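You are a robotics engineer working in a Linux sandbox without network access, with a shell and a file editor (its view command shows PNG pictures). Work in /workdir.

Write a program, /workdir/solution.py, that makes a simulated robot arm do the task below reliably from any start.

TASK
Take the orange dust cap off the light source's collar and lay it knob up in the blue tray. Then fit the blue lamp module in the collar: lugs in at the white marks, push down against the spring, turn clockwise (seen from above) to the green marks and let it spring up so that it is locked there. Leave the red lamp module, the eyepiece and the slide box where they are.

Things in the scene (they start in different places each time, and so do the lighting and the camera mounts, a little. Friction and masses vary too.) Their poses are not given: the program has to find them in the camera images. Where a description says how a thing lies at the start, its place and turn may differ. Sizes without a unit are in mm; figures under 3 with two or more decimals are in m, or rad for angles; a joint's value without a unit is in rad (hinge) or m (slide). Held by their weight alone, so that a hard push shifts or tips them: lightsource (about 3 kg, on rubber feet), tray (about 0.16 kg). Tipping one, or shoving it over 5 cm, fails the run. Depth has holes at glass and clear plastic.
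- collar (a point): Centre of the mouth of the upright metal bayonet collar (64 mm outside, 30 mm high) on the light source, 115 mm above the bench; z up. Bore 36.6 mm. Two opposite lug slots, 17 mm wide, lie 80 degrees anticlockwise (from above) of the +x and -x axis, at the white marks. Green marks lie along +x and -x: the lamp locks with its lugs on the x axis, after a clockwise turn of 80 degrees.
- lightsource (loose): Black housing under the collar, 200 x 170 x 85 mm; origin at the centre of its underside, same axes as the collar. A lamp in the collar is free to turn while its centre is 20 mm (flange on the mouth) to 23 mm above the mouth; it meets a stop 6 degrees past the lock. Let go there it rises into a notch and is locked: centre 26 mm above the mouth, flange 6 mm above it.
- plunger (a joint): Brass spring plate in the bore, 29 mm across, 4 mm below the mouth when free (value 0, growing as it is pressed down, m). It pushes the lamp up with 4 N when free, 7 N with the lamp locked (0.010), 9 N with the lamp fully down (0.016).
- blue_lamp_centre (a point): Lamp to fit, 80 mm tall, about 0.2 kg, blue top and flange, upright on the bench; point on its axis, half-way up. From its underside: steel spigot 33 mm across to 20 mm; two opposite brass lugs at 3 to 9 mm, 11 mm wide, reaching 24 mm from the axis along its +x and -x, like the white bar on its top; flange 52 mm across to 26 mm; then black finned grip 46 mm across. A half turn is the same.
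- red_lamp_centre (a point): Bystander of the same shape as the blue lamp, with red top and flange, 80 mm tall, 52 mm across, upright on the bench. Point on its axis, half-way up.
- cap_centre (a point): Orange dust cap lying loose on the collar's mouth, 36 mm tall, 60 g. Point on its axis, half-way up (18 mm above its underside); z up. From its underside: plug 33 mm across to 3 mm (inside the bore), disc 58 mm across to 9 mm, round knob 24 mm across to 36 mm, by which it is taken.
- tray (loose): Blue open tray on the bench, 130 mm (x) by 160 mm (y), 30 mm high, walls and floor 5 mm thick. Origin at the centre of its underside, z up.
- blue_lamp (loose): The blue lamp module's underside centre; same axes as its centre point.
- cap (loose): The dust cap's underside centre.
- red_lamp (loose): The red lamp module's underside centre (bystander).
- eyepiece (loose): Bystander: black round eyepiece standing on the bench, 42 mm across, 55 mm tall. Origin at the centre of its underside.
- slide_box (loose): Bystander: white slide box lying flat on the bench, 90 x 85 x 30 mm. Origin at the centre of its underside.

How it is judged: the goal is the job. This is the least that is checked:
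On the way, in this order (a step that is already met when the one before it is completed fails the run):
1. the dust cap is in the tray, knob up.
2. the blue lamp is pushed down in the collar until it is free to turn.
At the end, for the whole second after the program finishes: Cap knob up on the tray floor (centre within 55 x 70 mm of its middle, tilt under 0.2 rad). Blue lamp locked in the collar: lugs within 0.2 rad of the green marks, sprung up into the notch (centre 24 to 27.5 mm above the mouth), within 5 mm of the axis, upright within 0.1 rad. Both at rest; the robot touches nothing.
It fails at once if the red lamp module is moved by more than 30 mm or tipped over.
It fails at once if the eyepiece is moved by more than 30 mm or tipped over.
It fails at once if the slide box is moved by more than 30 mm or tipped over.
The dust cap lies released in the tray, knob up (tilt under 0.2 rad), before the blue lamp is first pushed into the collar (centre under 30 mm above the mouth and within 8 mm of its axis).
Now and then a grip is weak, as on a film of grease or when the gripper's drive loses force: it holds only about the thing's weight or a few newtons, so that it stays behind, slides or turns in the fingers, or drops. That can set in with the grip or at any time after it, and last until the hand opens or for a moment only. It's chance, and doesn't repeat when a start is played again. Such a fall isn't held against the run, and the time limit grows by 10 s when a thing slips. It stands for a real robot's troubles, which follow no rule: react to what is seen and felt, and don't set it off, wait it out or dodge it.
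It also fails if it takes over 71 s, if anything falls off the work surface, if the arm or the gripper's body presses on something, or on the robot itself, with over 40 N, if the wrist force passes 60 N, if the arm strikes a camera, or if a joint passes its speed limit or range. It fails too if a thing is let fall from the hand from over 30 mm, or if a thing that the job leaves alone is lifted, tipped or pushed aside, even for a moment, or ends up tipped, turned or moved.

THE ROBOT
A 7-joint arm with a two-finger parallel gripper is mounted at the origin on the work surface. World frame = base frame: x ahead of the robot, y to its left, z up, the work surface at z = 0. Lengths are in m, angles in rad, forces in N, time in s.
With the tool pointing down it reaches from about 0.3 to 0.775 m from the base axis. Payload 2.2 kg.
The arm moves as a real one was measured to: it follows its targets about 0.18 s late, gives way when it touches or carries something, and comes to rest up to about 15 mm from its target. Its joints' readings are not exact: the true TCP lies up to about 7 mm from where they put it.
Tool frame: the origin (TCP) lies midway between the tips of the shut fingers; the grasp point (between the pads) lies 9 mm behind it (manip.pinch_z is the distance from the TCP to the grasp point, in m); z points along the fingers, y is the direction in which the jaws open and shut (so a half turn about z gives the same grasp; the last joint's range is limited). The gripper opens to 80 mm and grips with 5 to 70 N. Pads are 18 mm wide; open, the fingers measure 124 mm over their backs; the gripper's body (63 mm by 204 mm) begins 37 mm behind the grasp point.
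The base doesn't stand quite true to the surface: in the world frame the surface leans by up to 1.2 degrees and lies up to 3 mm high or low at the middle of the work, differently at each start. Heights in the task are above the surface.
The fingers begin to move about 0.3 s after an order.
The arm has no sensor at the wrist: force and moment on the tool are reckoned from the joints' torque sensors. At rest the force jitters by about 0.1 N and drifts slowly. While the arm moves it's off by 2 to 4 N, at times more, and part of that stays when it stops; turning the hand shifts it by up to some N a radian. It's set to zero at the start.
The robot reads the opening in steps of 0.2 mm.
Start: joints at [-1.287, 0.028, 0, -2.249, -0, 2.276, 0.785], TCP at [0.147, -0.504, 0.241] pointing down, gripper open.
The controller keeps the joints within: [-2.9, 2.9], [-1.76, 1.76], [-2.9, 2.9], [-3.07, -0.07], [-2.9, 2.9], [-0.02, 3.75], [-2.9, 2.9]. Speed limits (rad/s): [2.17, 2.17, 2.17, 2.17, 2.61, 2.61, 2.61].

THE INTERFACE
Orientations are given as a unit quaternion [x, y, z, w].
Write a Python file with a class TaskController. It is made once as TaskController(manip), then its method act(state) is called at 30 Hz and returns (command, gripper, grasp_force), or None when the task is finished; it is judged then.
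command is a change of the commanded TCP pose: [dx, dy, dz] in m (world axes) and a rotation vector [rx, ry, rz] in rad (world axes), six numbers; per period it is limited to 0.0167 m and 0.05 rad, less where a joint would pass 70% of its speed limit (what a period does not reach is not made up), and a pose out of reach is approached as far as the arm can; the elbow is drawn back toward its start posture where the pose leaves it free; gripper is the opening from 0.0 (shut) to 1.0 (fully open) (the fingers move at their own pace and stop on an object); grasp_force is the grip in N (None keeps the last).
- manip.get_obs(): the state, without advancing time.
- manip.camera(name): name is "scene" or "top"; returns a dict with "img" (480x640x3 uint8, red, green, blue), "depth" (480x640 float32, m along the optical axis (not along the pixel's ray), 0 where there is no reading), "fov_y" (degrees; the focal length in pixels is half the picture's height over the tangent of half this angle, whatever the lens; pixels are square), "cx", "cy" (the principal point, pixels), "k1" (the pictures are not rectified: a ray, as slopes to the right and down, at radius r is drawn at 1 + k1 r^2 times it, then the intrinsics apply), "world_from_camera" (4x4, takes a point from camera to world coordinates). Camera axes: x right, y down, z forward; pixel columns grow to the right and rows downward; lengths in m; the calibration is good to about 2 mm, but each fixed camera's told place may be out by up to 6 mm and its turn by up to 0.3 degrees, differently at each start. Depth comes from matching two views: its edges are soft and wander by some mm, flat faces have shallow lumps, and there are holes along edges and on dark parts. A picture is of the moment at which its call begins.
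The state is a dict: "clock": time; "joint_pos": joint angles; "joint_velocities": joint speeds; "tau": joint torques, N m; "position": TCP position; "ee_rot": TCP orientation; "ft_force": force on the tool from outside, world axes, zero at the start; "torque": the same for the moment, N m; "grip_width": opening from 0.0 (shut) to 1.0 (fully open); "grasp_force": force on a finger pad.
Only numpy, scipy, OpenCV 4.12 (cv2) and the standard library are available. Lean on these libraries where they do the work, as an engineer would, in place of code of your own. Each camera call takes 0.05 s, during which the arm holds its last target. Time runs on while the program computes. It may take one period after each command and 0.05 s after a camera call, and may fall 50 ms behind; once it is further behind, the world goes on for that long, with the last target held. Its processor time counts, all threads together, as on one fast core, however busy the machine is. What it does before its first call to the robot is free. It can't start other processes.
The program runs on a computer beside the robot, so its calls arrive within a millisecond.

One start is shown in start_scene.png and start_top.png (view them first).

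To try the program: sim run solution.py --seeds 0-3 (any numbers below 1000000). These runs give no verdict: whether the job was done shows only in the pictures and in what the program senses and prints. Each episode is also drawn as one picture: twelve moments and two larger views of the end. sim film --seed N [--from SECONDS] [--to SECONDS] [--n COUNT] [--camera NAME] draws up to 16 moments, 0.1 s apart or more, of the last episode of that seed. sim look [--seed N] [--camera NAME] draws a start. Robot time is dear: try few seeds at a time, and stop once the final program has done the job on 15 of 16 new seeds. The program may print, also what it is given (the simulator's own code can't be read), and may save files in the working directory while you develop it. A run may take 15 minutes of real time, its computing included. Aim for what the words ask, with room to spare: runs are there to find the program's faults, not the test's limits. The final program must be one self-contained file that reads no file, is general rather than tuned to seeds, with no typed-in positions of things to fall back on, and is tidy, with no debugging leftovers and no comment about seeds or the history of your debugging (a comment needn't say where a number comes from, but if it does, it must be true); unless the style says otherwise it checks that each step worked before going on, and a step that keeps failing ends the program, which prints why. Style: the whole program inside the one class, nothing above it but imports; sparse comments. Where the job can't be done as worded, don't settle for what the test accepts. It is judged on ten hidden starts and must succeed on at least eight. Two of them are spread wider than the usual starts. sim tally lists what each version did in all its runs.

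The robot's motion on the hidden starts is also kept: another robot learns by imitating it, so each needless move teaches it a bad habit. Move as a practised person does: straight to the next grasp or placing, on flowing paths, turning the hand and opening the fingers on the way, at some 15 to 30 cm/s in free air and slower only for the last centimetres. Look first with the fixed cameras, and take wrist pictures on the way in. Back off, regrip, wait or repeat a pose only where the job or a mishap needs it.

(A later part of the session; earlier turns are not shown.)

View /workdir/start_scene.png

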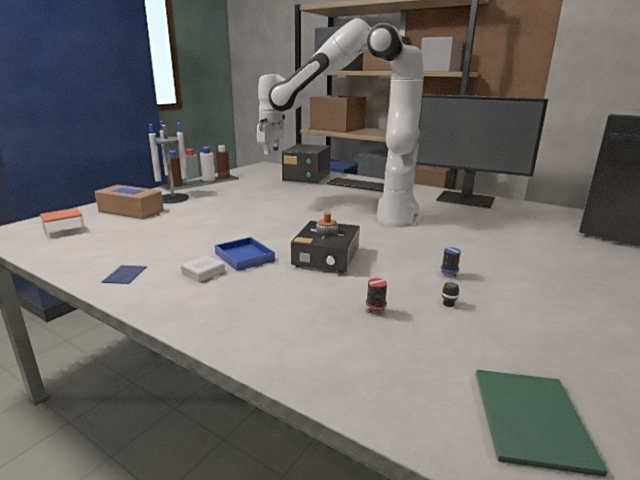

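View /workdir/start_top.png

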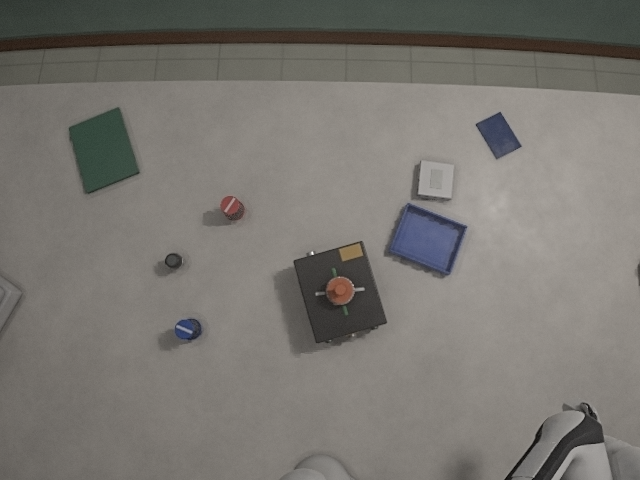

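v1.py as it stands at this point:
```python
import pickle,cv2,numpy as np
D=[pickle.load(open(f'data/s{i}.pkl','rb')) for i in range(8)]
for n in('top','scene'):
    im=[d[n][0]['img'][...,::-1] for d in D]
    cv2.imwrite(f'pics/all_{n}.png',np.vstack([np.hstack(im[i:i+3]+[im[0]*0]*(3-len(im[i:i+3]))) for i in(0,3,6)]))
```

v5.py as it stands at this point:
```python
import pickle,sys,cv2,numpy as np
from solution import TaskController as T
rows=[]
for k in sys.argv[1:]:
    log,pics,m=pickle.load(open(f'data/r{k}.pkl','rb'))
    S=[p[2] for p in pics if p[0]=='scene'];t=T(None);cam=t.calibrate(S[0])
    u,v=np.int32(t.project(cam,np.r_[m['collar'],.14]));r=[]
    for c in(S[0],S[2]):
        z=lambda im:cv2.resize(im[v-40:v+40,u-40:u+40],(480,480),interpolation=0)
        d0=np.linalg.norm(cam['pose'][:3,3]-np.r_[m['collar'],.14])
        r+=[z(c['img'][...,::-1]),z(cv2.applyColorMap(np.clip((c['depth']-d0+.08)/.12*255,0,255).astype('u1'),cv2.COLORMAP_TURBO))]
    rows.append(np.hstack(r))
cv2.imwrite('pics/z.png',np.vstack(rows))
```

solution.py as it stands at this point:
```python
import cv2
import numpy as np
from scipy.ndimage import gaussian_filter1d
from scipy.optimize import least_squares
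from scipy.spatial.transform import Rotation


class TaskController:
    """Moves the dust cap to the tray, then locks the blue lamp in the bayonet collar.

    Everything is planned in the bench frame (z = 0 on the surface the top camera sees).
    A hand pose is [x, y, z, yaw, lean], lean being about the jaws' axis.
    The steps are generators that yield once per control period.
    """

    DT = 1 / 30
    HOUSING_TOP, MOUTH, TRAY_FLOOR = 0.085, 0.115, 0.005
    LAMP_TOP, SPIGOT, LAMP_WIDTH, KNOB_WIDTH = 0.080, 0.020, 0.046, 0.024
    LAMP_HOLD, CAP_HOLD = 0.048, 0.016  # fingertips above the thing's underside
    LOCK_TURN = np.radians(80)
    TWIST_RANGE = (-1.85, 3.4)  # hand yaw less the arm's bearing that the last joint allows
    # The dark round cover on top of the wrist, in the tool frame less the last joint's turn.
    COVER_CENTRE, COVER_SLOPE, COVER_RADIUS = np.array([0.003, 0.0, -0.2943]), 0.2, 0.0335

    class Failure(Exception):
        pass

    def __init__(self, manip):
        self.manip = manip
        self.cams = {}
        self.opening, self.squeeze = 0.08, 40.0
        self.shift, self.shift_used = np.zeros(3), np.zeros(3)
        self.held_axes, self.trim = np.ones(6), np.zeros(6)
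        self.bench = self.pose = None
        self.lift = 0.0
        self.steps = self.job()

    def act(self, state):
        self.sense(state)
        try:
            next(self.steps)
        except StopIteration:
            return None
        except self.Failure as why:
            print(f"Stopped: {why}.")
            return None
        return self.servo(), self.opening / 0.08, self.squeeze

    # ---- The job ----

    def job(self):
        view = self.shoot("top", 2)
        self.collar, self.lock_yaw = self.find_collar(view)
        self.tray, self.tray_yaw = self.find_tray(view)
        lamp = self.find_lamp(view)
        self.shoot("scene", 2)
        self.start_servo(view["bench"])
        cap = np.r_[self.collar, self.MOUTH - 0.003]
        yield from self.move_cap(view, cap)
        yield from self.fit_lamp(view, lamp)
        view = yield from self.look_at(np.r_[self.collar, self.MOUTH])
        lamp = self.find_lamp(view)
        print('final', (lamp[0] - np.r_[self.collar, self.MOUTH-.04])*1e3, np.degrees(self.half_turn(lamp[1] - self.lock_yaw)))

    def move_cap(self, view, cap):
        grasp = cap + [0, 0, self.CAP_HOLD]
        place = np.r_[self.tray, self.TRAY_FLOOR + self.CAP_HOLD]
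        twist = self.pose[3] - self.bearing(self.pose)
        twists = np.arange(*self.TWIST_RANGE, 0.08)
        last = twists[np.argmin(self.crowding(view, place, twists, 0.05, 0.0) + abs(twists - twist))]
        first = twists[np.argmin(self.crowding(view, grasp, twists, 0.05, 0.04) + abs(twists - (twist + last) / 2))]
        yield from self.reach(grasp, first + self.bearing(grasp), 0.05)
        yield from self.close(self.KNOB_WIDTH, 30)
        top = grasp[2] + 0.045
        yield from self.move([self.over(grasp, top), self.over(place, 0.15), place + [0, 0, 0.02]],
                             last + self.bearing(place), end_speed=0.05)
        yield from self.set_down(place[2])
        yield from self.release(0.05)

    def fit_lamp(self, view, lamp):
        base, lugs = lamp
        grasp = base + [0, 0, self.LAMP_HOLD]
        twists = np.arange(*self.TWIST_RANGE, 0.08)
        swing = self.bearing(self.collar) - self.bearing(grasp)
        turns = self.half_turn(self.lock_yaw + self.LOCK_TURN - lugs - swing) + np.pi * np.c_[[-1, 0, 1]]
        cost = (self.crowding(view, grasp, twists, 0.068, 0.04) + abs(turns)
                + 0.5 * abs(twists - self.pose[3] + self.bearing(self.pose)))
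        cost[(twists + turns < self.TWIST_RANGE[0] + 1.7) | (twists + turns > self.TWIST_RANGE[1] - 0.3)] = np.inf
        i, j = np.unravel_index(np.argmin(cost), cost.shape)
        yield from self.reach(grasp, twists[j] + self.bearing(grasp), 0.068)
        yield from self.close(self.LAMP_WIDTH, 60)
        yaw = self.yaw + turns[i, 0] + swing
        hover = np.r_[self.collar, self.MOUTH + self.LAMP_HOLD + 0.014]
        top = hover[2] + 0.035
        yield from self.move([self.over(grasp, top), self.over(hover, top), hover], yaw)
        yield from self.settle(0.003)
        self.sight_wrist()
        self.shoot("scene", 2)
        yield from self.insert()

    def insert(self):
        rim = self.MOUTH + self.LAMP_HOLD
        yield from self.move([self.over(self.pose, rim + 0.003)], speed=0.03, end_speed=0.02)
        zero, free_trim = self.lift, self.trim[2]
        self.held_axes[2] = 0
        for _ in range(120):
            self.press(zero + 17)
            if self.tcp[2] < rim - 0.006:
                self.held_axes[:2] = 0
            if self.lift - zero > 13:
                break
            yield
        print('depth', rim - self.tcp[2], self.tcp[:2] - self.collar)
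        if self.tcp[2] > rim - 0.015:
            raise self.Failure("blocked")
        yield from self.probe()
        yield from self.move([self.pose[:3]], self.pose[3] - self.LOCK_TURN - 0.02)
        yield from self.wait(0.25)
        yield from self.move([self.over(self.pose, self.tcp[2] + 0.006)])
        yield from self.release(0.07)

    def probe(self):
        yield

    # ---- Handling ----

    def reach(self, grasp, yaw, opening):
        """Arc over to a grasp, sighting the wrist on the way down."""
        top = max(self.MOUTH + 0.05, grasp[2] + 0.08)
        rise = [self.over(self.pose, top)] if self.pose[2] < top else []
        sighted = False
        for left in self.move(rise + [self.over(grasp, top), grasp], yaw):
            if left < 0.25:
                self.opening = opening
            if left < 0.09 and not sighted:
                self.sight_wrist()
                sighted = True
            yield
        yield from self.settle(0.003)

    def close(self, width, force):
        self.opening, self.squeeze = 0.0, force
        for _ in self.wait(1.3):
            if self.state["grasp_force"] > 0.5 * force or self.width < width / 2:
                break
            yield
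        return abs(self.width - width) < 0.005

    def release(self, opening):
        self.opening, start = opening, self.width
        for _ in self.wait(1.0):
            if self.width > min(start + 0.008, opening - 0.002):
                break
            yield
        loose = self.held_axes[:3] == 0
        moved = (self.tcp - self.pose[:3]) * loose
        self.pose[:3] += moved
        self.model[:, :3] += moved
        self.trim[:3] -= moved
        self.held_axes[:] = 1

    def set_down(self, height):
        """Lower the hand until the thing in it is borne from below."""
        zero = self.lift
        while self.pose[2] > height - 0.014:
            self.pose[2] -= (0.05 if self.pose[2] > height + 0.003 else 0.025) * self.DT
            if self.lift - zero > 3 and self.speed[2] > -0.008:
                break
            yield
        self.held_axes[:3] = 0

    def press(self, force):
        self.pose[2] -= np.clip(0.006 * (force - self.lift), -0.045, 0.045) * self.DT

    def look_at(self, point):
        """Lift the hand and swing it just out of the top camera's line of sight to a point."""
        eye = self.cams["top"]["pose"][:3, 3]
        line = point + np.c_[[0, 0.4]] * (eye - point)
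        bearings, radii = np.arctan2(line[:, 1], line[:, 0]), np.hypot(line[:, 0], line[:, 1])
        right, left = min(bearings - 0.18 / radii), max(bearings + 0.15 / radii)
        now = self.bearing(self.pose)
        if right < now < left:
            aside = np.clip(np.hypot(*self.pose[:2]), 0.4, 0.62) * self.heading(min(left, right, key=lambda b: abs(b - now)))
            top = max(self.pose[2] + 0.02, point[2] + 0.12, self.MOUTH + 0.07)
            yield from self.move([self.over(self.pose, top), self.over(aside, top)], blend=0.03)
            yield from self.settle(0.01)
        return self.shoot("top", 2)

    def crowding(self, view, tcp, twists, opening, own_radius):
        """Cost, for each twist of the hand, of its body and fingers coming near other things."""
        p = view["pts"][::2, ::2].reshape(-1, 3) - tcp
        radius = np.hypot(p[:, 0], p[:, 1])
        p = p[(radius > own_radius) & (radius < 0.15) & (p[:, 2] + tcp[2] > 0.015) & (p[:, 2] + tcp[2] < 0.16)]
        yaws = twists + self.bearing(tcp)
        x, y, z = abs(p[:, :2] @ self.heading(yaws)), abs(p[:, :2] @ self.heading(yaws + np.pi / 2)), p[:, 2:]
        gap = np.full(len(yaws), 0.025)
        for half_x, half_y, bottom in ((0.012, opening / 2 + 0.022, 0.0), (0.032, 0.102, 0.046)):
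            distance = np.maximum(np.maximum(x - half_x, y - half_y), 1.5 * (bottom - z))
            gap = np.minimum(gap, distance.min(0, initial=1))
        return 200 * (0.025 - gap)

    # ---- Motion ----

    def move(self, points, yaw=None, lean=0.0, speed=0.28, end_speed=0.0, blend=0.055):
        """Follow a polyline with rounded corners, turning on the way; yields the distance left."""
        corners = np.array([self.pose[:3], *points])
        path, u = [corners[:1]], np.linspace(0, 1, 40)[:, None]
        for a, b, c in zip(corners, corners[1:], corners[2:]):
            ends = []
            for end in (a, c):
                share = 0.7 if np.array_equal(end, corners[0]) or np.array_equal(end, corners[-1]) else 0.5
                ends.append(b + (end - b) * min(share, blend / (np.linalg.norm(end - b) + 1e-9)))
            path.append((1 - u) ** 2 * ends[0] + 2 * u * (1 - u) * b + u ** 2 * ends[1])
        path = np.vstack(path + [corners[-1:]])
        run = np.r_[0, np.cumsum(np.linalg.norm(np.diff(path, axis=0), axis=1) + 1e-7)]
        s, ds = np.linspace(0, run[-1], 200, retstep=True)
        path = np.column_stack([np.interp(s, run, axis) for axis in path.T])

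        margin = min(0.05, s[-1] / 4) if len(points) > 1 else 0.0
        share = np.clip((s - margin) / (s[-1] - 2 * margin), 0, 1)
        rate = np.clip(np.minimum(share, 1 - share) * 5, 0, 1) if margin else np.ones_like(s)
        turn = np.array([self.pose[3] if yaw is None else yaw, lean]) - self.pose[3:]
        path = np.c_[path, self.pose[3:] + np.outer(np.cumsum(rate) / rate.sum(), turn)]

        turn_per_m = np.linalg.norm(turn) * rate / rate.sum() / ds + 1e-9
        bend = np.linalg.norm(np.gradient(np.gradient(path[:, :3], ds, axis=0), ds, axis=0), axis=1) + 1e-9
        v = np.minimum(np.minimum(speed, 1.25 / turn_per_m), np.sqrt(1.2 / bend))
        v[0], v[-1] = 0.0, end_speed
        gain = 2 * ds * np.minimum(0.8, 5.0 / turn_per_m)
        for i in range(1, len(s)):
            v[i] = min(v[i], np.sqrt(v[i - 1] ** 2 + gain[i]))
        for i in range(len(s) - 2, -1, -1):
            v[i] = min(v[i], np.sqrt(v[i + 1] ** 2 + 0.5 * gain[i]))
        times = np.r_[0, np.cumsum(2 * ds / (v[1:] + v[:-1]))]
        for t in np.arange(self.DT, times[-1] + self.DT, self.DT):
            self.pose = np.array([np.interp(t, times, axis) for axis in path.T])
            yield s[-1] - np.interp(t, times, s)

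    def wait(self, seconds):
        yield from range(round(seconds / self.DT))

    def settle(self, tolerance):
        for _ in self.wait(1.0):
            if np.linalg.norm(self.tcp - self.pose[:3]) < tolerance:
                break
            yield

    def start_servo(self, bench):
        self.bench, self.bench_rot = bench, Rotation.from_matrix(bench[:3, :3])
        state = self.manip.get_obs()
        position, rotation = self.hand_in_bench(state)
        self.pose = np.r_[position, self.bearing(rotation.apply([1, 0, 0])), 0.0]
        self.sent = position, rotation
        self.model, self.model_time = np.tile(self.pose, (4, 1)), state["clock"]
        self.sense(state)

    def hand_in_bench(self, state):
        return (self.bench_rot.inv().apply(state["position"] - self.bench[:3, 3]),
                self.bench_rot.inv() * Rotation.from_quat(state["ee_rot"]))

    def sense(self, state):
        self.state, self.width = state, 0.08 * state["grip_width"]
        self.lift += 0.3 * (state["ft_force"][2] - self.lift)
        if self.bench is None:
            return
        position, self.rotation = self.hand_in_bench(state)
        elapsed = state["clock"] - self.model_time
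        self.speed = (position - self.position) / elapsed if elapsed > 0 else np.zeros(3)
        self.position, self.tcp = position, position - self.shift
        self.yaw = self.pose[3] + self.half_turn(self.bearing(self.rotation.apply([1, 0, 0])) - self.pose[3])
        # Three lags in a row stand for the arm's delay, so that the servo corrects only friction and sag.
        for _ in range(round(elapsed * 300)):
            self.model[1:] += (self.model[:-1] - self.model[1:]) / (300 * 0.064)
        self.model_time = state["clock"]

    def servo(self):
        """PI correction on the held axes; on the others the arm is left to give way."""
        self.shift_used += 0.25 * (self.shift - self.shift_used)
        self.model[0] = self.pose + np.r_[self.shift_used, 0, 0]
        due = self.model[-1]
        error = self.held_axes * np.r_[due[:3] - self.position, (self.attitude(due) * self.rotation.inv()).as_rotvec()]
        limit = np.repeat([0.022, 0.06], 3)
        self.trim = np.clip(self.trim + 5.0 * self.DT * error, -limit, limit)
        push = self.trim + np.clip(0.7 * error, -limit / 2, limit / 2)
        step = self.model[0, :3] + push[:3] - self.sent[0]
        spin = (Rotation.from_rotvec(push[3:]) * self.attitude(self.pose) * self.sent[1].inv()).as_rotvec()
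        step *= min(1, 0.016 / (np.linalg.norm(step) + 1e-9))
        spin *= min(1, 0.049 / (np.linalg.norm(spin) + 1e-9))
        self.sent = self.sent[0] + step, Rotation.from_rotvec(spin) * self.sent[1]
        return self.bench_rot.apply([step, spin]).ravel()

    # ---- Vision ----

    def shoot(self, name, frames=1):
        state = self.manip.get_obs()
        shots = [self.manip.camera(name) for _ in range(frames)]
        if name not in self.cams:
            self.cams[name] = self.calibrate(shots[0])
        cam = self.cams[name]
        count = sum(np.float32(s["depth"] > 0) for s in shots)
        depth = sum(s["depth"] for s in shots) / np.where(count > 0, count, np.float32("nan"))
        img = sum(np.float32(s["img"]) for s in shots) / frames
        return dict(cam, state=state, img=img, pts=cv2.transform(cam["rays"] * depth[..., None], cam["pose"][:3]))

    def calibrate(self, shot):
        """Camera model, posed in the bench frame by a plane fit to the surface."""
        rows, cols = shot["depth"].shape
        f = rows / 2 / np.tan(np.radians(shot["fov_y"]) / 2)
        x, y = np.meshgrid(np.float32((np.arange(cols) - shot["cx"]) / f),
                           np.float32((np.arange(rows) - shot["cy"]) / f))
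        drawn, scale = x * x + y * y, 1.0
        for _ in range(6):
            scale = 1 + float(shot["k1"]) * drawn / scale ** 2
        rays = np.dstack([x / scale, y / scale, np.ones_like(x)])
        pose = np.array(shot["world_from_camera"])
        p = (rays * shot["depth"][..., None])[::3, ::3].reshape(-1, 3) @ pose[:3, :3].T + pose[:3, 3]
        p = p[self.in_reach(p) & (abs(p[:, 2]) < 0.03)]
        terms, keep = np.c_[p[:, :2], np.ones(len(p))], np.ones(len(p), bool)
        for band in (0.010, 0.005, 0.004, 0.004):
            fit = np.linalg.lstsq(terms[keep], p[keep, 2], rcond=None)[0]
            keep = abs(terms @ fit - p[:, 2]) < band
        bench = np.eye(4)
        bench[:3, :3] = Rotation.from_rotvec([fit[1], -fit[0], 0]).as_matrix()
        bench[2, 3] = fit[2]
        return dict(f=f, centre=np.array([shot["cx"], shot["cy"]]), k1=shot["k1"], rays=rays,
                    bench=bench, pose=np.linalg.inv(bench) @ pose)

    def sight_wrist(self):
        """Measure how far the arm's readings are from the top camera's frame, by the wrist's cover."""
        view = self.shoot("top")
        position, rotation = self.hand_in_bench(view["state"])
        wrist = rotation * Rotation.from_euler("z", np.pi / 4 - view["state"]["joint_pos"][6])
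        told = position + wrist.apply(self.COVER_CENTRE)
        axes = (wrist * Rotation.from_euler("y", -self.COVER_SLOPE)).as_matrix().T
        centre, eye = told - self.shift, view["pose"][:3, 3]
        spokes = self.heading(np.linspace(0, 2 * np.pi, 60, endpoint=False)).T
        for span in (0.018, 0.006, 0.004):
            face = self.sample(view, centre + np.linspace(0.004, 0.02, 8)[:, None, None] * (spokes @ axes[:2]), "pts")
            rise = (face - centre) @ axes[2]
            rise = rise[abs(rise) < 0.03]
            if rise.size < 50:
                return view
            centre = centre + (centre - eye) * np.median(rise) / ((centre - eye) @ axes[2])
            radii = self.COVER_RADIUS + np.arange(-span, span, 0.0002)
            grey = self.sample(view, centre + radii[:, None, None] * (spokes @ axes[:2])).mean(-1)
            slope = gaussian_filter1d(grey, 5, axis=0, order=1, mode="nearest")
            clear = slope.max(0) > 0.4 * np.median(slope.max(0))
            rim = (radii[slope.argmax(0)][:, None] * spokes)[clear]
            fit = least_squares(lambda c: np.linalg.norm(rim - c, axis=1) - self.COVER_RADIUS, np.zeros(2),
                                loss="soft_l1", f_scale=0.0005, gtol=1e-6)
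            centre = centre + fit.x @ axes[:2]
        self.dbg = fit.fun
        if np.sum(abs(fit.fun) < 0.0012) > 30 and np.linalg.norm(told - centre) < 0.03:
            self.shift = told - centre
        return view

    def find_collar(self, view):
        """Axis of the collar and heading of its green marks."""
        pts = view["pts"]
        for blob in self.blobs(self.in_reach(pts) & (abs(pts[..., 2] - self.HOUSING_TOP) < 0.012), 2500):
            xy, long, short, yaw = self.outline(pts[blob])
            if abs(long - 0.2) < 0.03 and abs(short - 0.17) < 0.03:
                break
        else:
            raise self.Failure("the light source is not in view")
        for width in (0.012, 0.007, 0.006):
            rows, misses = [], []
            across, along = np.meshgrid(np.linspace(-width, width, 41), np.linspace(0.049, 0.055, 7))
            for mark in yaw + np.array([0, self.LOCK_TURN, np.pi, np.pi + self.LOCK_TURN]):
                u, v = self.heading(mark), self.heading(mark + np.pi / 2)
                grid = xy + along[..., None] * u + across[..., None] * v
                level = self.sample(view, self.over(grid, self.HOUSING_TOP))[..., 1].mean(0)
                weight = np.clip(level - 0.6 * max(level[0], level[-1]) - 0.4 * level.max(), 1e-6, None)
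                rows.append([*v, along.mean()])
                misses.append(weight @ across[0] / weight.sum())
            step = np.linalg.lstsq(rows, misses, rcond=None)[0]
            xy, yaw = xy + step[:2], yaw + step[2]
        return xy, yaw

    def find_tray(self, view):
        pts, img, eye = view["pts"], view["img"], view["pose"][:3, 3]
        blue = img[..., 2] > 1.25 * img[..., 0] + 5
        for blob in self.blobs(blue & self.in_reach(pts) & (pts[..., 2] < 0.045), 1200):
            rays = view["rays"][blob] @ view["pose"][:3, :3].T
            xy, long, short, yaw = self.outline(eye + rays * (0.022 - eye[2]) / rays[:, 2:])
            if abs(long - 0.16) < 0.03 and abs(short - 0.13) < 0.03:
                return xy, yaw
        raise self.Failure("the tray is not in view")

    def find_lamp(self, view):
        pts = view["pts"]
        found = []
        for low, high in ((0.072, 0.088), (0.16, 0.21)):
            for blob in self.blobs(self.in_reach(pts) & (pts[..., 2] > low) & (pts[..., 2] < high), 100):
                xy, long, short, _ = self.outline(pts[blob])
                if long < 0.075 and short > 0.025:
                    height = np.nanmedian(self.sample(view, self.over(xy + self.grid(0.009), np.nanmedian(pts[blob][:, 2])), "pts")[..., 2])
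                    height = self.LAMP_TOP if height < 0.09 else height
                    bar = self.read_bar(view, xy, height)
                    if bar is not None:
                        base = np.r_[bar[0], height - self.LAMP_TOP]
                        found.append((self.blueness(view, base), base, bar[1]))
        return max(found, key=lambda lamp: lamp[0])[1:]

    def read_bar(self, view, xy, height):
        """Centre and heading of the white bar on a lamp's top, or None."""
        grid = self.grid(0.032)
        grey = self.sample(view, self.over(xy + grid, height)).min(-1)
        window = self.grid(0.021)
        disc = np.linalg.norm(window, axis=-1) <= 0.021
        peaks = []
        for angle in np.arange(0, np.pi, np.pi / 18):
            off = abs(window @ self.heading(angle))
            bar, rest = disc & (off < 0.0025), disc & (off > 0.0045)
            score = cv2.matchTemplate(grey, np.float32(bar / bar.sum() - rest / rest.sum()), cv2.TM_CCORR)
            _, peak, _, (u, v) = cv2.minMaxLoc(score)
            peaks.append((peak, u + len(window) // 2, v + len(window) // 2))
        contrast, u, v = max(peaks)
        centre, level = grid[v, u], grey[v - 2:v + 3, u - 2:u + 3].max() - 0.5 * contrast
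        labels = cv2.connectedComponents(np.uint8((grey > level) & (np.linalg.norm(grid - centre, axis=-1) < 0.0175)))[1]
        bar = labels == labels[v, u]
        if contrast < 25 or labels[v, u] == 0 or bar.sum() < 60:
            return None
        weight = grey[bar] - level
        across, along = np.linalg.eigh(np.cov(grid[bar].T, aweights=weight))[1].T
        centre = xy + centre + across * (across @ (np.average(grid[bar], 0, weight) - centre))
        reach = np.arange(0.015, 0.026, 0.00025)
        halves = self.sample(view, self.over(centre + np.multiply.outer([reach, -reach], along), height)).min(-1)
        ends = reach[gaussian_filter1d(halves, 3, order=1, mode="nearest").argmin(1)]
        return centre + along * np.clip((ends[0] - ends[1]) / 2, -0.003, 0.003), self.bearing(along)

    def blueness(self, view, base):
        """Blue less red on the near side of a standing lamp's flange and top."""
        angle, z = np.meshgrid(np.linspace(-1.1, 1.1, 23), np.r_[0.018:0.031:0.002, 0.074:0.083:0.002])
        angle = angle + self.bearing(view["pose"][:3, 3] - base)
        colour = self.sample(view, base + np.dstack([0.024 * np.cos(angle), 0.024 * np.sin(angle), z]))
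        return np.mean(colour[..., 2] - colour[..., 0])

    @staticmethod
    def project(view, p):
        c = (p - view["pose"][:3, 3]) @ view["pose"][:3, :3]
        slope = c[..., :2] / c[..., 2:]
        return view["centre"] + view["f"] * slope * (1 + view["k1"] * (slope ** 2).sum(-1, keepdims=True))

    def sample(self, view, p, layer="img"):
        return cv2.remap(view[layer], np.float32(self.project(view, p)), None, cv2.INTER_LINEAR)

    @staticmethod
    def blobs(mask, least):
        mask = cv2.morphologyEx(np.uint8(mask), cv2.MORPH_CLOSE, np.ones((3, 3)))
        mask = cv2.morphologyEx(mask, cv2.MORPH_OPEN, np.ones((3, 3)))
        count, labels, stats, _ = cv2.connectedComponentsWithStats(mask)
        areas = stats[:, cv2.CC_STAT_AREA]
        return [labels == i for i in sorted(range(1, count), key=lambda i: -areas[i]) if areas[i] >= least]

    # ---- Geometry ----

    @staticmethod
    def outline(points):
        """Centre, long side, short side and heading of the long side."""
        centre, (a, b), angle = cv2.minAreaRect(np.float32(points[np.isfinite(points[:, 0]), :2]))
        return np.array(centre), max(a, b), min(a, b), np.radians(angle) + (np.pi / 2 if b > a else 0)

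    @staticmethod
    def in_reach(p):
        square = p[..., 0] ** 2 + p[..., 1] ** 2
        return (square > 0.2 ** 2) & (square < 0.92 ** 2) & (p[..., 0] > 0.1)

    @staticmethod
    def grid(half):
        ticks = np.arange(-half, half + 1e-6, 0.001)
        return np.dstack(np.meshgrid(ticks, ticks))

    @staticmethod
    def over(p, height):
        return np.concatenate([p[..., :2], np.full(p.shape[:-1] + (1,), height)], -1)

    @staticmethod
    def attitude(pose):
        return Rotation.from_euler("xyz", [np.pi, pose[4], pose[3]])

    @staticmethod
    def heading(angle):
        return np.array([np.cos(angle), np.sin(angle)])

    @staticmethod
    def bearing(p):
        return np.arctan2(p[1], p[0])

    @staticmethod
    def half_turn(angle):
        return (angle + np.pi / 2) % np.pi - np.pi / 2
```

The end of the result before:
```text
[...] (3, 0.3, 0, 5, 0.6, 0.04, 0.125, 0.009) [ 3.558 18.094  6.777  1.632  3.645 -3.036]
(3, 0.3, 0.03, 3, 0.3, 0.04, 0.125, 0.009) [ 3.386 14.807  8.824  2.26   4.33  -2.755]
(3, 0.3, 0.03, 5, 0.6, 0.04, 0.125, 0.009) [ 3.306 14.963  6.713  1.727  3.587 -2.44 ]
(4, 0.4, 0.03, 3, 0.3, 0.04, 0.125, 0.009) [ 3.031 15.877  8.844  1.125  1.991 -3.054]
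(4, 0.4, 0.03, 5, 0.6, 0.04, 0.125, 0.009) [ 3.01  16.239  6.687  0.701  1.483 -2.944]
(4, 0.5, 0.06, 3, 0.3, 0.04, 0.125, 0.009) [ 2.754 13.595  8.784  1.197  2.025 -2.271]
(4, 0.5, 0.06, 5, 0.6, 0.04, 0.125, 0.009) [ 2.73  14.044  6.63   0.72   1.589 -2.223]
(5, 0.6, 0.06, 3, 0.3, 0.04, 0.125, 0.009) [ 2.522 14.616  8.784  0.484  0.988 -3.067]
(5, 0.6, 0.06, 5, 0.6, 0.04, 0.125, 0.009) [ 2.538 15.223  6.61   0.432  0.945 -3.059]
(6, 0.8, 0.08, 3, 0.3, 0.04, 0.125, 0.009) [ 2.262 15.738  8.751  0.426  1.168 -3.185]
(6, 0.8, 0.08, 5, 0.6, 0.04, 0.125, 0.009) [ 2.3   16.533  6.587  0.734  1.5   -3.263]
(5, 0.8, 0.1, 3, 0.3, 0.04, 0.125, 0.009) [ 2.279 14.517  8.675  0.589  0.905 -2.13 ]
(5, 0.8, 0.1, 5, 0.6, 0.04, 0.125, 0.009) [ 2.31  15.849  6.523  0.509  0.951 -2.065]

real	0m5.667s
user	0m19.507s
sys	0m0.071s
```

```bash
cd /workdir; python3 - <<'E'
s=open('solution.py').read()
s=s.replace('''        # Three lags in a row stand for the arm's delay, so that the servo corrects only friction and sag.
        for _ in range(round(elapsed * 300)):
            self.model[1:] += (self.model[:-1] - self.model[1:]) / (300 * 0.064)
        self.model_time = state["clock"]
''','''        # Two lags and a damped spring stand for the arm's delay, so the servo corrects only friction and sag.
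        h = self.DT / 6
        for _ in range(round(elapsed / h)):
            self.model[1:3] += h * (self.model[:2] - self.model[1:3]) / 0.043
            self.model_speed += h * (self.model[2] - self.model[3] - 0.12 * self.model_speed) / 0.009
            self.model[3] += h * self.model_speed
        due = self.model[3]
        error = np.r_[due[:3] - position, (self.attitude(due) * self.rotation.inv()).as_rotvec()]
        self.error, self.error_rate = error, (error - self.error) / max(elapsed, self.DT)
        self.model_time = state["clock"]
''')
s=s.replace('''        due = self.model[-1]
        error = self.held_axes * np.r_[due[:3] - self.position, (self.attitude(due) * self.rotation.inv()).as_rotvec()]
        limit = np.repeat([0.022, 0.06], 3)
        self.trim = np.clip(self.trim + 5.0 * self.DT * error, -limit, limit)
        push = self.trim + np.clip(0.7 * error, -limit / 2, limit / 2)
''','''        kp, ki, kd = self.held_axes * np.repeat([[0.7, 0.5], [5.0, 4.5], [0.085, 0.0]], 3, axis=1)
        limit = np.repeat([0.025, 0.06], 3)
        self.trim = np.clip(self.trim + ki * self.DT * self.error, -limit, limit)
        push = self.trim + np.clip(kp * self.error + kd * self.error_rate, -limit / 2, limit / 2)
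''').replace('"""PI corr','"""PID corr')
s=s.replace('''state["clock"]
        self.sense(state)''','''state["clock"]
        self.model_speed, self.error = np.zeros(5), np.zeros(6)
        self.sense(state)''')
s=s.replace('''        self.trim[:3] -= moved
''','''        self.trim[:3] -= moved
        self.error[:3] += moved
''')
s=s.replace('''    def find_collar(self, view):''','''    def sight_axes(self, view, xy):
        """Level directions from a point toward the camera and across its line of sight."""
        angle = self.bearing(view["pose"][:2, 3] - xy)
        return self.heading(angle), self.heading(angle + np.pi / 2)

    def by_flanks(self, view, xy, radius, low, high):
        """How far an upright cylinder lies from xy across the line of sight; NaN if unclear."""
        _, across = self.sight_axes(view, xy)
        pitch = 0.0001
        side, z = np.meshgrid(np.arange(-radius - 0.022, radius + 0.022, pitch), np.linspace(low, high, 9))
        colour = self.sample(view, np.dstack([xy + side[..., None] * across, z])).mean(0)
        edge = np.linalg.norm(gaussian_filter1d(colour, 15, axis=0, order=1, mode="nearest"), axis=1)
        span = round(2 * radius / pitch)
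        first = 25 + np.argmax((edge[:-span] * edge[span:])[25:-25])
        a, b = (i - 25 + np.argmax(edge[i - 25:i + 26]) for i in (first, first + span))
        self.dbg = (b - a - span) * pitch, edge[a], edge[b]
        clear = abs(b - a - span) * pitch < 0.003 and min(edge[a], edge[b]) > 0.4
        return side[0, [a, b]].mean() if clear else np.nan

    def by_depth(self, view, xy, radius, low, high):
        """How far an upright cylinder lies from xy toward the camera; NaN if unclear."""
        toward, across = self.sight_axes(view, xy)
        angle, z = np.meshgrid(np.linspace(-0.5, 0.5, 11), np.arange(low, high, 0.002))
        face = np.dstack([xy + radius * (np.cos(angle)[..., None] * toward + np.sin(angle)[..., None] * across), z])
        miss = (self.sample(view, face, "pts") - face)[..., :2] @ toward
        miss = miss[abs(miss) < 0.03]
        return np.median(miss) if miss.size > 0.3 * z.size else np.nan

    def flange_height(self, view, xy, low, high):
        """Height of the blue lamp's underside, between two bounds, from the near side of its flange."""
        toward, across = self.sight_axes(view, xy)
        angle, z = np.meshgrid(np.linspace(-0.6, 0.6, 13), np.arange(low, high, 0.0005) + 0.023)
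        face = np.dstack([xy + 0.026 * (np.cos(angle)[..., None] * toward + np.sin(angle)[..., None] * across), z])
        colour = self.sample(view, face).mean(1)
        blue = gaussian_filter1d(colour[:, 2] - colour[:, 0], 3, mode="nearest")
        self.dbg = blue.max()
        return z[blue.argmax(), 0] - 0.023 if blue.max() > 6 else np.nan

    def find_collar(self, view):''')
open('solution.py','w').write(s)
E
cat > t2.py <<'E'
import pickle,itertools,numpy as np,cv2,sys
from solution import TaskController as T,Rotation
np.set_printoptions(precision=2,suppress=True,linewidth=170)
class M:
    def __init__(s,d,st=None): s.it={n:itertools.cycle(d[n]) for n in d if n!='st'};s.st=st or d.get('st')
    def camera(s,n): return next(s.it[n])
    def get_obs(s): return s.st
def reg(p,s,c):
    xy=c.copy()
    for _ in range(3):
        tw,ac=p.sight_axes(s,xy);xy=xy+ac*p.by_flanks(s,xy,.012,.135,.145);d=p.dbg;xy=xy+tw*p.by_depth(s,xy,.032,.093,.116)
    return xy-c,d
if __name__=='__main__':
  for i in range(8):
    p=T(M(pickle.load(open(f'data/s{i}.pkl','rb'))));v=p.shoot('top',2);s=p.shoot('scene',2);c,_=p.find_collar(v);l,_=p.find_lamp(v)
    o,d=reg(p,s,c);xy=l[:2]+o
    g=p.grid(.036);col=p.sample(v,p.over(c+g,.122));w=np.clip(((col[...,0]-col[...,2])/col.sum(-1)-.1)/.06,0,1)
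    print(i,o*1e3,np.array(d)*[1e3,1,1],'cap off',np.average(g.reshape(-1,2),0,w.ravel())*1e3,'lamp lat %.1f'%(1e3*p.by_flanks(s,xy,.026,.021,.026)),np.array(p.dbg)*[1e3,1,1],'%.1f'%(1e3*p.by_flanks(s,xy,.023,.035,.07)),'rng %.1f %.1f'%(1e3*p.by_depth(s,xy,.023,.026,.04),1e3*p.by_depth(s,xy,.023,.03,.07)),'h %.1f'%(1e3*p.flange_height(s,xy,-.02,.02)),p.dbg)
  for k in sys.argv[1:]:
    log,pics,m=pickle.load(open(f'data/r{k}.pkl','rb'));S=[x for x in pics if x[0]=='scene'];c=m['collar']
    p=T(M({'top':[pics[0][2]],'scene':[S[0][2],S[1][2]]},pics[0][1]));v=p.shoot('top');p.start_servo(v['bench']);o,_=reg(p,p.shoot('scene',2),c)
    for _,st,im in S[2:]:
        p.manip=M({'scene':[im]},st);s=p.shoot('scene');pos,rot=p.hand_in_bench(st);b=pos-log[-1]['shift']+rot.apply([0,0,.025]);xy=b[:2]+o;z=b[2]-.023
        la,ra=p.by_flanks(s,xy,.026,z+.021,z+.026),p.by_depth(s,xy,.023,z+.026,z+.04);tw,ac=p.sight_axes(s,xy)
        print(k,'lat %.1f'%(1e3*la),np.array(p.dbg)*[1e3,1,1],'rng %.1f %.1f'%(1e3*ra,1e3*p.by_depth(s,xy,.023,z+.03,z+.07)),'h %.1f'%(1e3*(p.flange_height(s,xy,z-.02,z+.02)-z)),p.dbg,(la*ac+ra*tw)*1e3)
E
python3 t2.py 368243 354603
```

```text
0 [-5.95  1.29] [-2.    2.75  1.23] cap off [ 0.55 -2.55] lamp lat -1.7 [-1.8   4.12  2.43] -1.8 rng -0.7 -2.3 h 2.0 17.456001
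1 [ 5.19 -9.88] [-2.2   4.04  3.72] cap off [ 1.61 -0.46] lamp lat nan [-3.4   0.39  3.48] 0.4 rng -0.6 -2.7 h 1.0 16.611616
2 [-10.46   1.44] [-1.8   2.43  1.56] cap off [ 0.54 -1.84] lamp lat -1.1 [-1.8   2.94  3.84] -0.5 rng -2.1 -2.5 h 3.0 33.481438
3 [-2.78  0.22] [-0.7   1.99  1.1 ] cap off [-1.38 -2.02] lamp lat 3.3 [-0.9   1.9   3.47] 3.7 rng -2.0 -0.3 h 1.0 31.734814
4 [4.06 1.77] [-1.8   3.52  3.52] cap off [1.94 0.4 ] lamp lat 1.4 [2.4  2.78 0.4 ] -0.9 rng -2.7 -3.4 h nan 5.279315
5 [ 7.35 -0.93] [-2.3   2.93  2.07] cap off [ 1.52 -1.42] lamp lat 0.2 [-1.9   4.93  3.62] nan rng -5.1 -4.8 h 2.5 29.668348
6 [8.92 2.53] [-2.4   2.46  1.61] cap off [1.51 0.16] lamp lat nan [-3.3   2.9   3.14] -0.1 rng -0.8 -1.5 h 1.0 10.673611
7 [-4.11  4.31] [-1.2   1.05  1.22] cap off [-2.06 -0.23] lamp lat -1.1 [-1.3   3.16  2.29] -1.0 rng 1.0 1.6 h 0.5 31.345152
368243 lat nan [-3.8   4.92  3.56] rng 7.0 6.2 h -0.5 16.284481 [nan nan]
368243 lat 5.6 [-2.8   4.59  3.75] rng 6.9 7.0 h -1.0 21.89885 [3.81 8.05]
354603 lat 0.4 [-2.4   4.47  3.29] rng -0.2 0.0 h 4.0 27.315878 [-0.38  0.22]
354603 lat 1.2 [-1.9   4.    3.21] rng 0.3 2.2 h 3.5 26.279043 [-0.43  1.11]
```

```bash
cd /workdir; cat > t3.py <<'E'
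from t2 import *
rows=[]
for k in sys.argv[1:]:
    log,pics,m=pickle.load(open(f'data/r{k}.pkl','rb'));c=m['collar'];S=[x for x in pics if x[0]=='scene']
    p=T(M({'top':[pics[0][2]],'scene':[S[0][2],S[1][2]]},pics[0][1]));v=p.shoot('top');p.start_servo(v['bench']);o,_=reg(p,p.shoot('scene',2),c);r=[]
    for n,st,im in pics[4:8]:
        p.manip=M({n:[im]},st);pos,rot=p.hand_in_bench(st)
        v=p.sight_wrist() if n=='top' else p.shoot(n)
        print(k,n,st['clock'],p.shift*1e3,(pos[:2]-p.shift[:2]-c)*1e3,rot.apply([0,0,1e3]),p.bearing(rot.apply([1,0,0])),np.std(p.dbg)*1e3)
        w=rot*Rotation.from_euler('z',np.pi/4-st['joint_pos'][6]);a=np.linspace(0,6.28,30);ring=np.c_[np.cos(a),np.sin(a),0*a]
        b=pos-p.shift+(np.r_[o,0] if n=='scene' else 0)
        P=np.r_[b+w.apply(p.COVER_CENTRE)+(w*Rotation.from_euler('y',-.2)).apply(ring*.0335),b+rot.apply(ring*.026+[0,0,.025]),b+rot.apply(ring*.044-[0,0,.14]),np.r_[c+(o if n=='scene' else 0),.115]+ring*.032]
        uv=p.project(v,P);h,K=(40,10) if n=='top' else(100,4);u0,v0=np.int32(uv[:30 if n=='top' else 60].mean(0))-[h*.6,h]
        z=cv2.resize(im['img'][v0:v0+2*h,int(u0):int(u0)+int(1.2*h),::-1],None,fx=K,fy=K,interpolation=cv2.INTER_CUBIC) if (v0:=int(v0)) else 0
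        for q in (uv-[u0,v0]+.5)*K-.5: cv2.circle(z,tuple(np.int32(q.round())),1,(0,255,0),-1)
        r.append(z)
    rows.append(np.hstack(r))
cv2.imwrite('pics/z.png',np.vstack(rows))
E
python3 t3.py 368243 354603
```

View /workdir/pics/z.png

```text
368243 top 3.1333 [ 7.7  -5.04  0.8 ] [-55.24 -64.14] [   2.95    2.94 -999.99] 0.568292860109845 0.3384544124502934
368243 top 12.0167 [ 6.44 -3.07  0.25] [-97.54 135.32] [   -0.26     2.71 -1000.  ] 2.2677745537010607 0.371424253999142
368243 top 15.8 [ 8.37 -4.4   0.24] [-2.2  -0.12] [ -12.79    0.18 -999.92] -3.100773106014645 0.3795811600647762
368243 scene 15.85 [ 8.37 -4.4   0.24] [-1.33  0.76] [ -10.65    1.63 -999.94] -3.100007125575114 0.3795811600647762
354603 top 2.5333 [-0.76 -0.64 -2.88] [-55.63 -56.26] [   2.35    2.4  -999.99] -0.1003321880447459 0.5077964726872352
354603 top 9.4833 [-2.02  3.01 -2.34] [ 30.56 337.1 ] [   -1.37     1.62 -1000.  ] 0.5174936274295032 0.37759917150246697
354603 top 14.1333 [-1.83 -0.53 -1.45] [-0.15  4.91] [   7.71    0.94 -999.97] 1.6221345982510982 0.4548420339882993
354603 scene 14.1833 [-1.83 -0.53 -1.45] [1.78 4.77] [  12.08    0.6  -999.93] 1.6221848857672692 0.4548420339882993
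```

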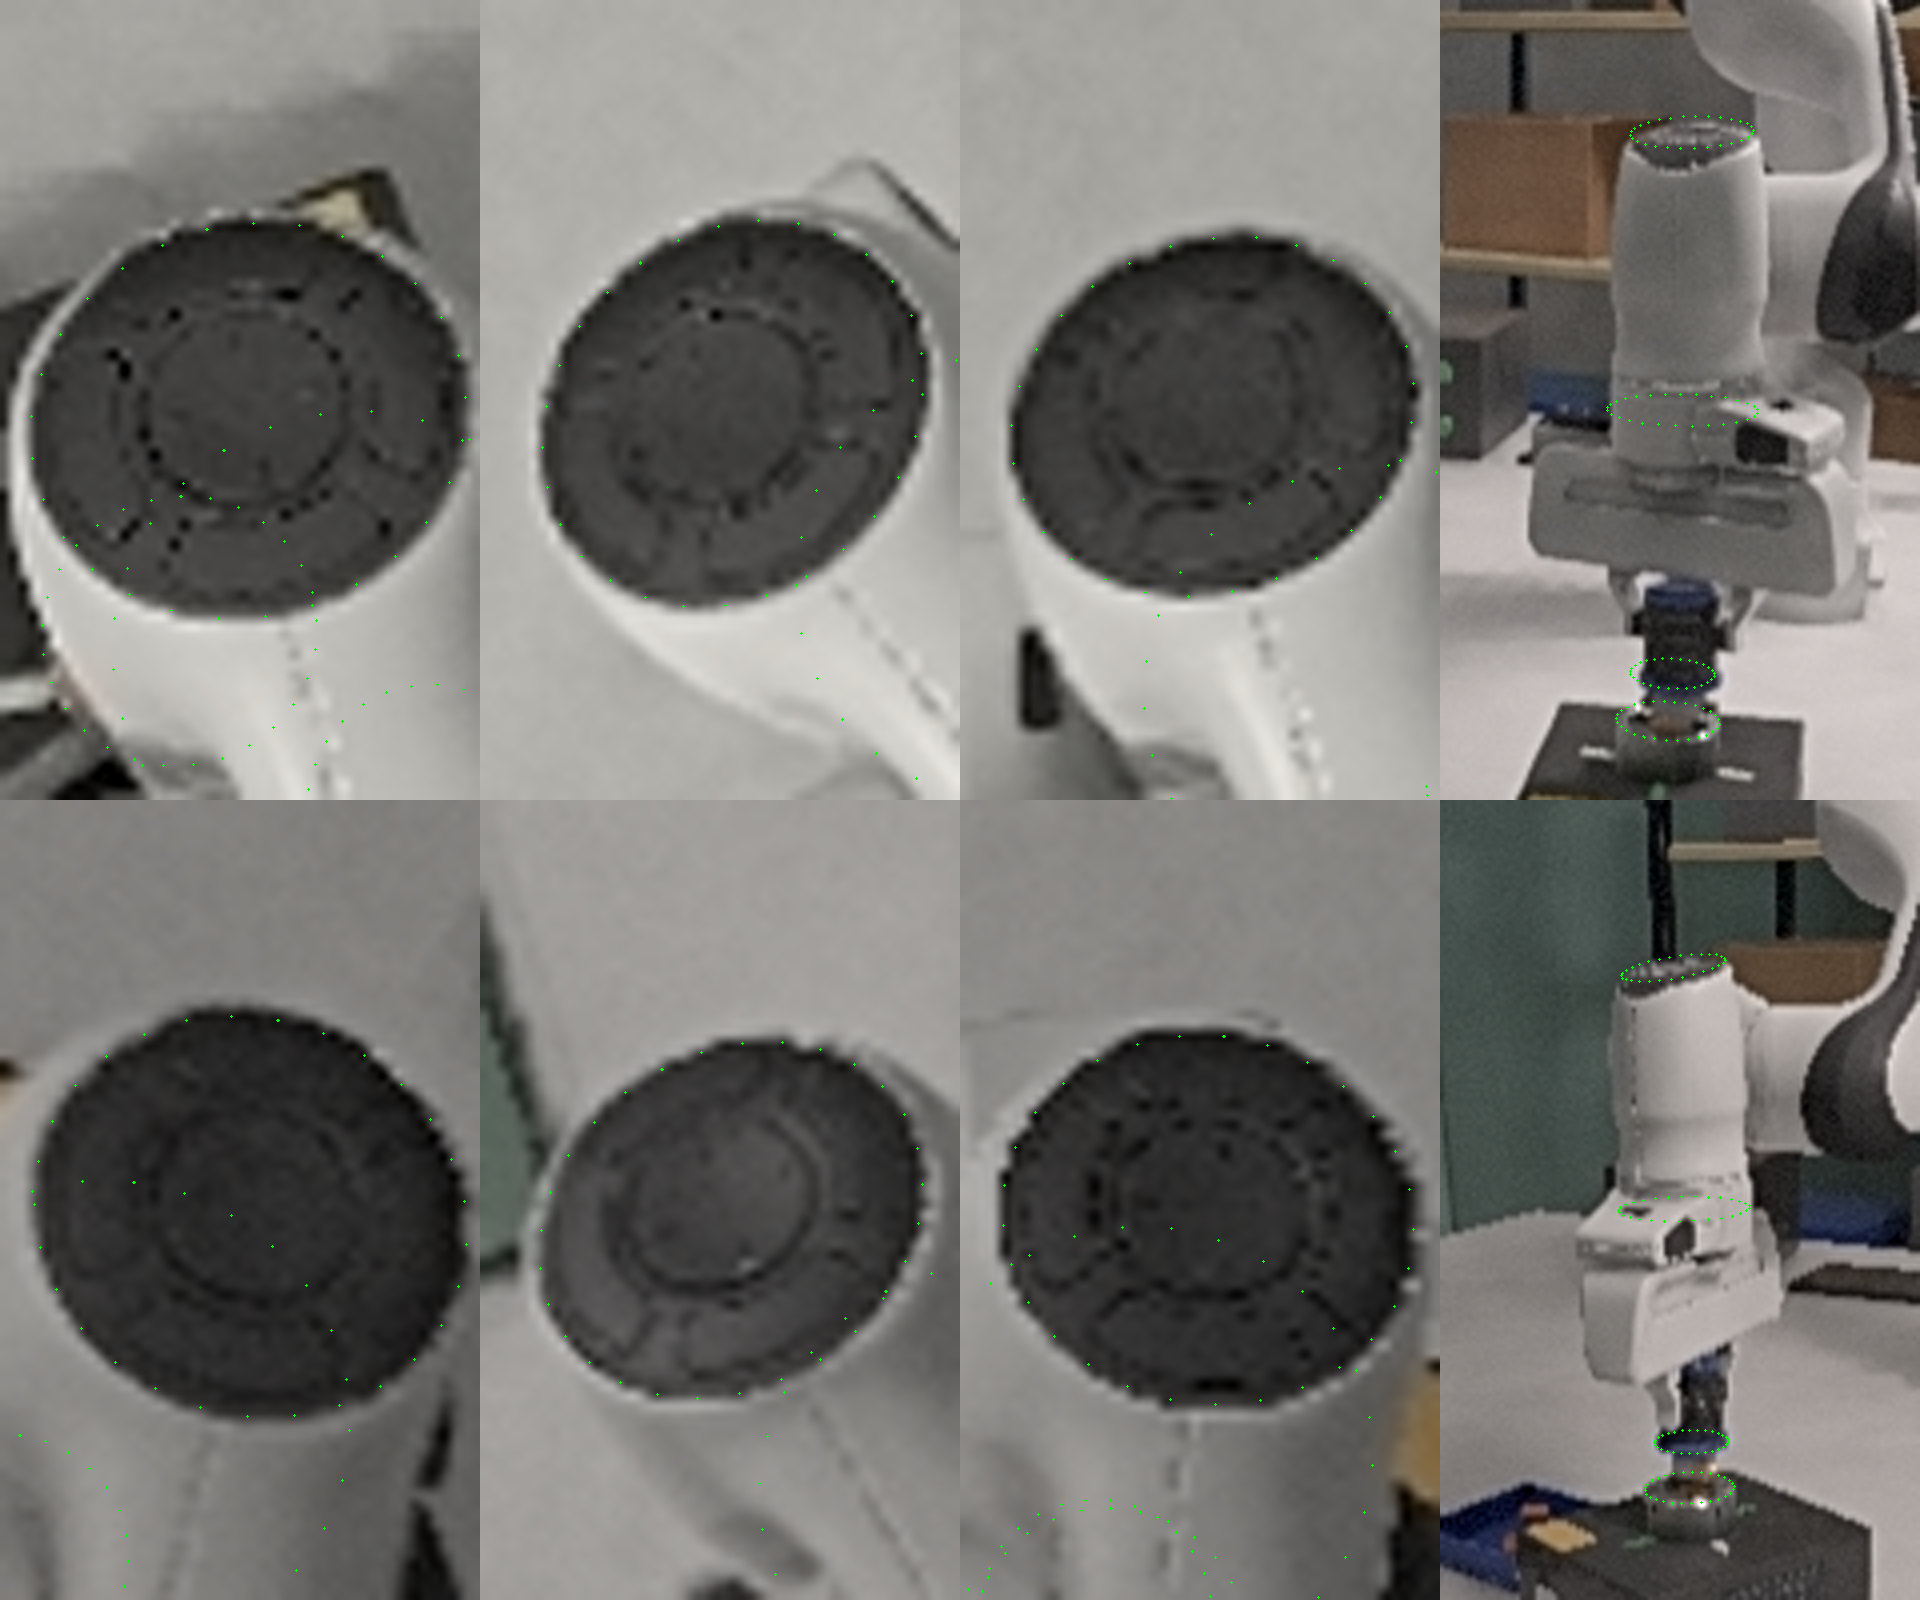

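```bash
cd /workdir; cat > t4.py <<'E'
from t2 import *
def faces(p,s,xy,yaw):
    out=[]
    for k,(a,b) in enumerate([(.1,.085),(.085,.1)]*2):
        n,t=p.heading(yaw+k*np.pi/2),p.heading(yaw+(k+1)*np.pi/2);tw,_=p.sight_axes(s,xy)
        if n@tw>.3:
            u,z=np.meshgrid(np.arange(-b+.02,b-.02,.003),np.arange(.025,.07,.003));f=np.dstack([xy+a*n+u[...,None]*t,z])
            out.append((round(n@tw,2),round(np.nanmedian((p.sample(s,f,'pts')-f)[...,:2]@tw)*1e3,1)))
    return np.array(out).tolist()
for i in range(8):
    p=T(M(pickle.load(open(f'data/s{i}.pkl','rb'))));v=p.shoot('top',2);s=p.shoot('scene',2);c,y=p.find_collar(v);o,d=reg(p,s,c)
    g=p.grid(.036);col=p.sample(v,p.over(c+g,.122));w=np.clip((col[...,0]-col[...,2]-20)/15,0,1)
    print(i,faces(p,s,c+o,y),np.average(g.reshape(-1,2),0,w.ravel())*1e3,'disc %.1f'%(1e3*p.by_flanks(s,c+o,.029,.116,.121)),'top knob %.1f'%(1e3*p.by_flanks(dict(v),c,.012,.15,.151)))
log,pics=pickle.load(open('data/exp0.pkl','rb'))
p=T(M(pics[0][2],pics[0][1]));v=p.shoot('top',2);c,y=p.find_collar(v);p.start_servo(v['bench']);o,_=reg(p,p.shoot('scene',2),c)
for tag,st,d in pics[2:6]:
    p.manip=M(d,st);p.sight_wrist();s=p.shoot('scene',2);pos,rot=p.hand_in_bench(st);b=pos-p.shift+np.r_[o,0]
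    L=(s['pts']-b)@rot.as_matrix();print(tag,p.shift*1e3,'link7',1e3*p.by_depth(s,b[:2],.044,b[2]+.125,b[2]+.15),'link6',1e3*p.by_depth(s,b[:2],.042,b[2]+.21,b[2]+.25))
    if tag in('hover2','atcap'):
        for z in np.arange(.05,.11,.01): print(round(z,2),np.array([np.nanmedian(L[...,0][(abs(L[...,2]+z)<.005)&(abs(L[...,1]-y)<.01)&(abs(L[...,0])<.05)]) for y in np.arange(-.08,.081,.02)])*1e3)
        y,z=np.meshgrid(np.arange(-.06,.0601,.002),np.arange(-.022,.004,.004));print(p.sample(s,b+np.dstack([0*y,y,z])@rot.as_matrix().T).max(-1).astype(int)[:,np.r_[0:15,46:61]])
E
python3 t4.py
```

```text
0 [[0.51, -0.3], [0.86, -0.1]] [-0.91  0.32] disc 0.6 top knob 0.7
1 [[1.0, -0.2]] [-1.05 -0.25] disc nan top knob 0.5
2 [[0.58, 0.2], [0.81, 0.1]] [-0.45  0.46] disc nan top knob 0.4
3 [[0.85, 3.2], [0.53, 4.5]] [-0.3   0.29] disc nan top knob 0.3
4 [[0.53, 0.3], [0.85, 0.7]] [-1.23  0.22] disc 1.0 top knob -0.0
5 [[0.79, -0.6], [0.61, -1.3]] [-0.47  0.11] disc nan top knob 0.2
6 [[0.82, 1.1], [0.57, 0.2]] [-0.97 -0.21] disc 1.5 top knob 0.6
7 [[0.73, 1.7], [0.68, 1.8]] [-0.32 -0.05] disc nan top knob nan
hover2 [-1.09 -0.38  0.76] link7 5.205834090607481 link6 8.408245323700013
0.05 [15.81 20.36 18.87 14.22  7.62 17.22 17.94 19.9  19.29]
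0.06 [20.24 22.92 22.46 18.93 18.96 20.5  20.37 22.5  22.7 ]
0.07 [21.57 22.46 22.86 20.76 19.8  19.69 20.01 22.62 24.35]
0.08 [20.93 20.49 21.89 20.03 19.52 19.04 18.31 21.32 24.61]
0.09 [20.6  18.68 20.08 18.42 18.8  19.12 18.42 21.01 24.55]
0.1 [22.31 19.9  20.72 21.78 27.11 23.67 24.73 27.22 27.55]
[[105 106 106 112 113 111 110 109 112 117 117 117 118 117 117 123 124 124 125 125 126 127 124 101  85  79  87  89  89  88]
 [107 104  99 100 102 103 104 104 109 118 119 120 120 119 119 126 126 125 124 126 124 117  98  84  84  99  94  93  96 110]
 [113 111 112 106  91  75  71  75  94 123 124 123 121 123 122 128 123 113 105 100  92  80  73  81  89  94  92 102 116 129]
 [128 131 132 126  96  58  46  52  80 125 131 132 130 128 129 134 121  98  67  55  51  51  78  96 104 103 114 125 133 133]
 [136 139 129 117  89  55  43  50  79 125 135 136 135 134 135 145 137 117  72  53  44  42  74  95 111 127 138 142 139 137]
 [137 140 127 113  84  50  39  53  85 131 140 141 139 138 138 148 136 110  66  46  39  43  72  93 109 134 143 144 138 138]
 [139 137 119 107  79  50  41  53  85 133 141 142 141 140 139 149 134 101  61  41  35  42  81 103 110 135 144 145 141 141]]
atcap [-0.84 -0.57  0.54] link7 3.8363009477910666 link6 6.0901370017797385
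0.05 [19.63 19.39 14.46 13.73 19.33 22.12 21.99 18.71 17.36]
0.06 [23.16 21.81 19.34 18.54 21.02 23.03 22.02 20.91 20.38]
0.07 [22.08 19.6  18.75 18.73 19.83 21.17 21.08 20.28 21.46]
0.08 [21.98 19.26 18.57 18.14 18.62 19.48 18.87 20.13 21.61]
0.09 [21.9  17.87 17.69 17.53 17.55 20.63 17.81 19.67 23.28]
0.1 [20.86 21.19 20.66 20.36 25.91 25.63 23.8  25.09 24.64]
[[ 87  93 120 146 163 164 162 159 159 158 157 155 154 155 156 152 153 153 153 155 156 156 153 128 107  95 101 103 104 102]
 [101  94 104 119 138 149 151 152 153 157 158 157 157 156 155 154 157 157 157 158 155 147 131 110  99  97 104 103 108 124]
 [129 105 102  96  87  81  81  88 110 143 159 160 158 157 157 156 152 137 121 119 115 108 100 103 104 102  99 107 124 146]
 [154 137 128 112  88  49  33  37  69 131 163 165 160 158 158 159 149 112  56  34  34  51  84 101 107 105 114 129 144 150]
 [162 154 134 110  84  52  37  37  58 131 167 166 163 162 160 161 152 118  66  42  35  42  66  89 108 121 141 151 153 151]
 [163 159 132 105  78  51  41  47  71 130 157 153 155 157 160 160 145 111  61  40  34  39  61  84 108 130 147 155 156 152]
 [165 163 132 102  77  51  41  46  68  97 103  87  96 105 115 160 144 112  57  39  33  40  66  88 109 134 149 156 156 154]]
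closed [-0.61 -0.55  0.43] link7 3.469107226391055 link6 7.481495277474941
lifted [-0.88 -0.48  0.82] link7 3.61579936544085 link6 5.357134229654821
```

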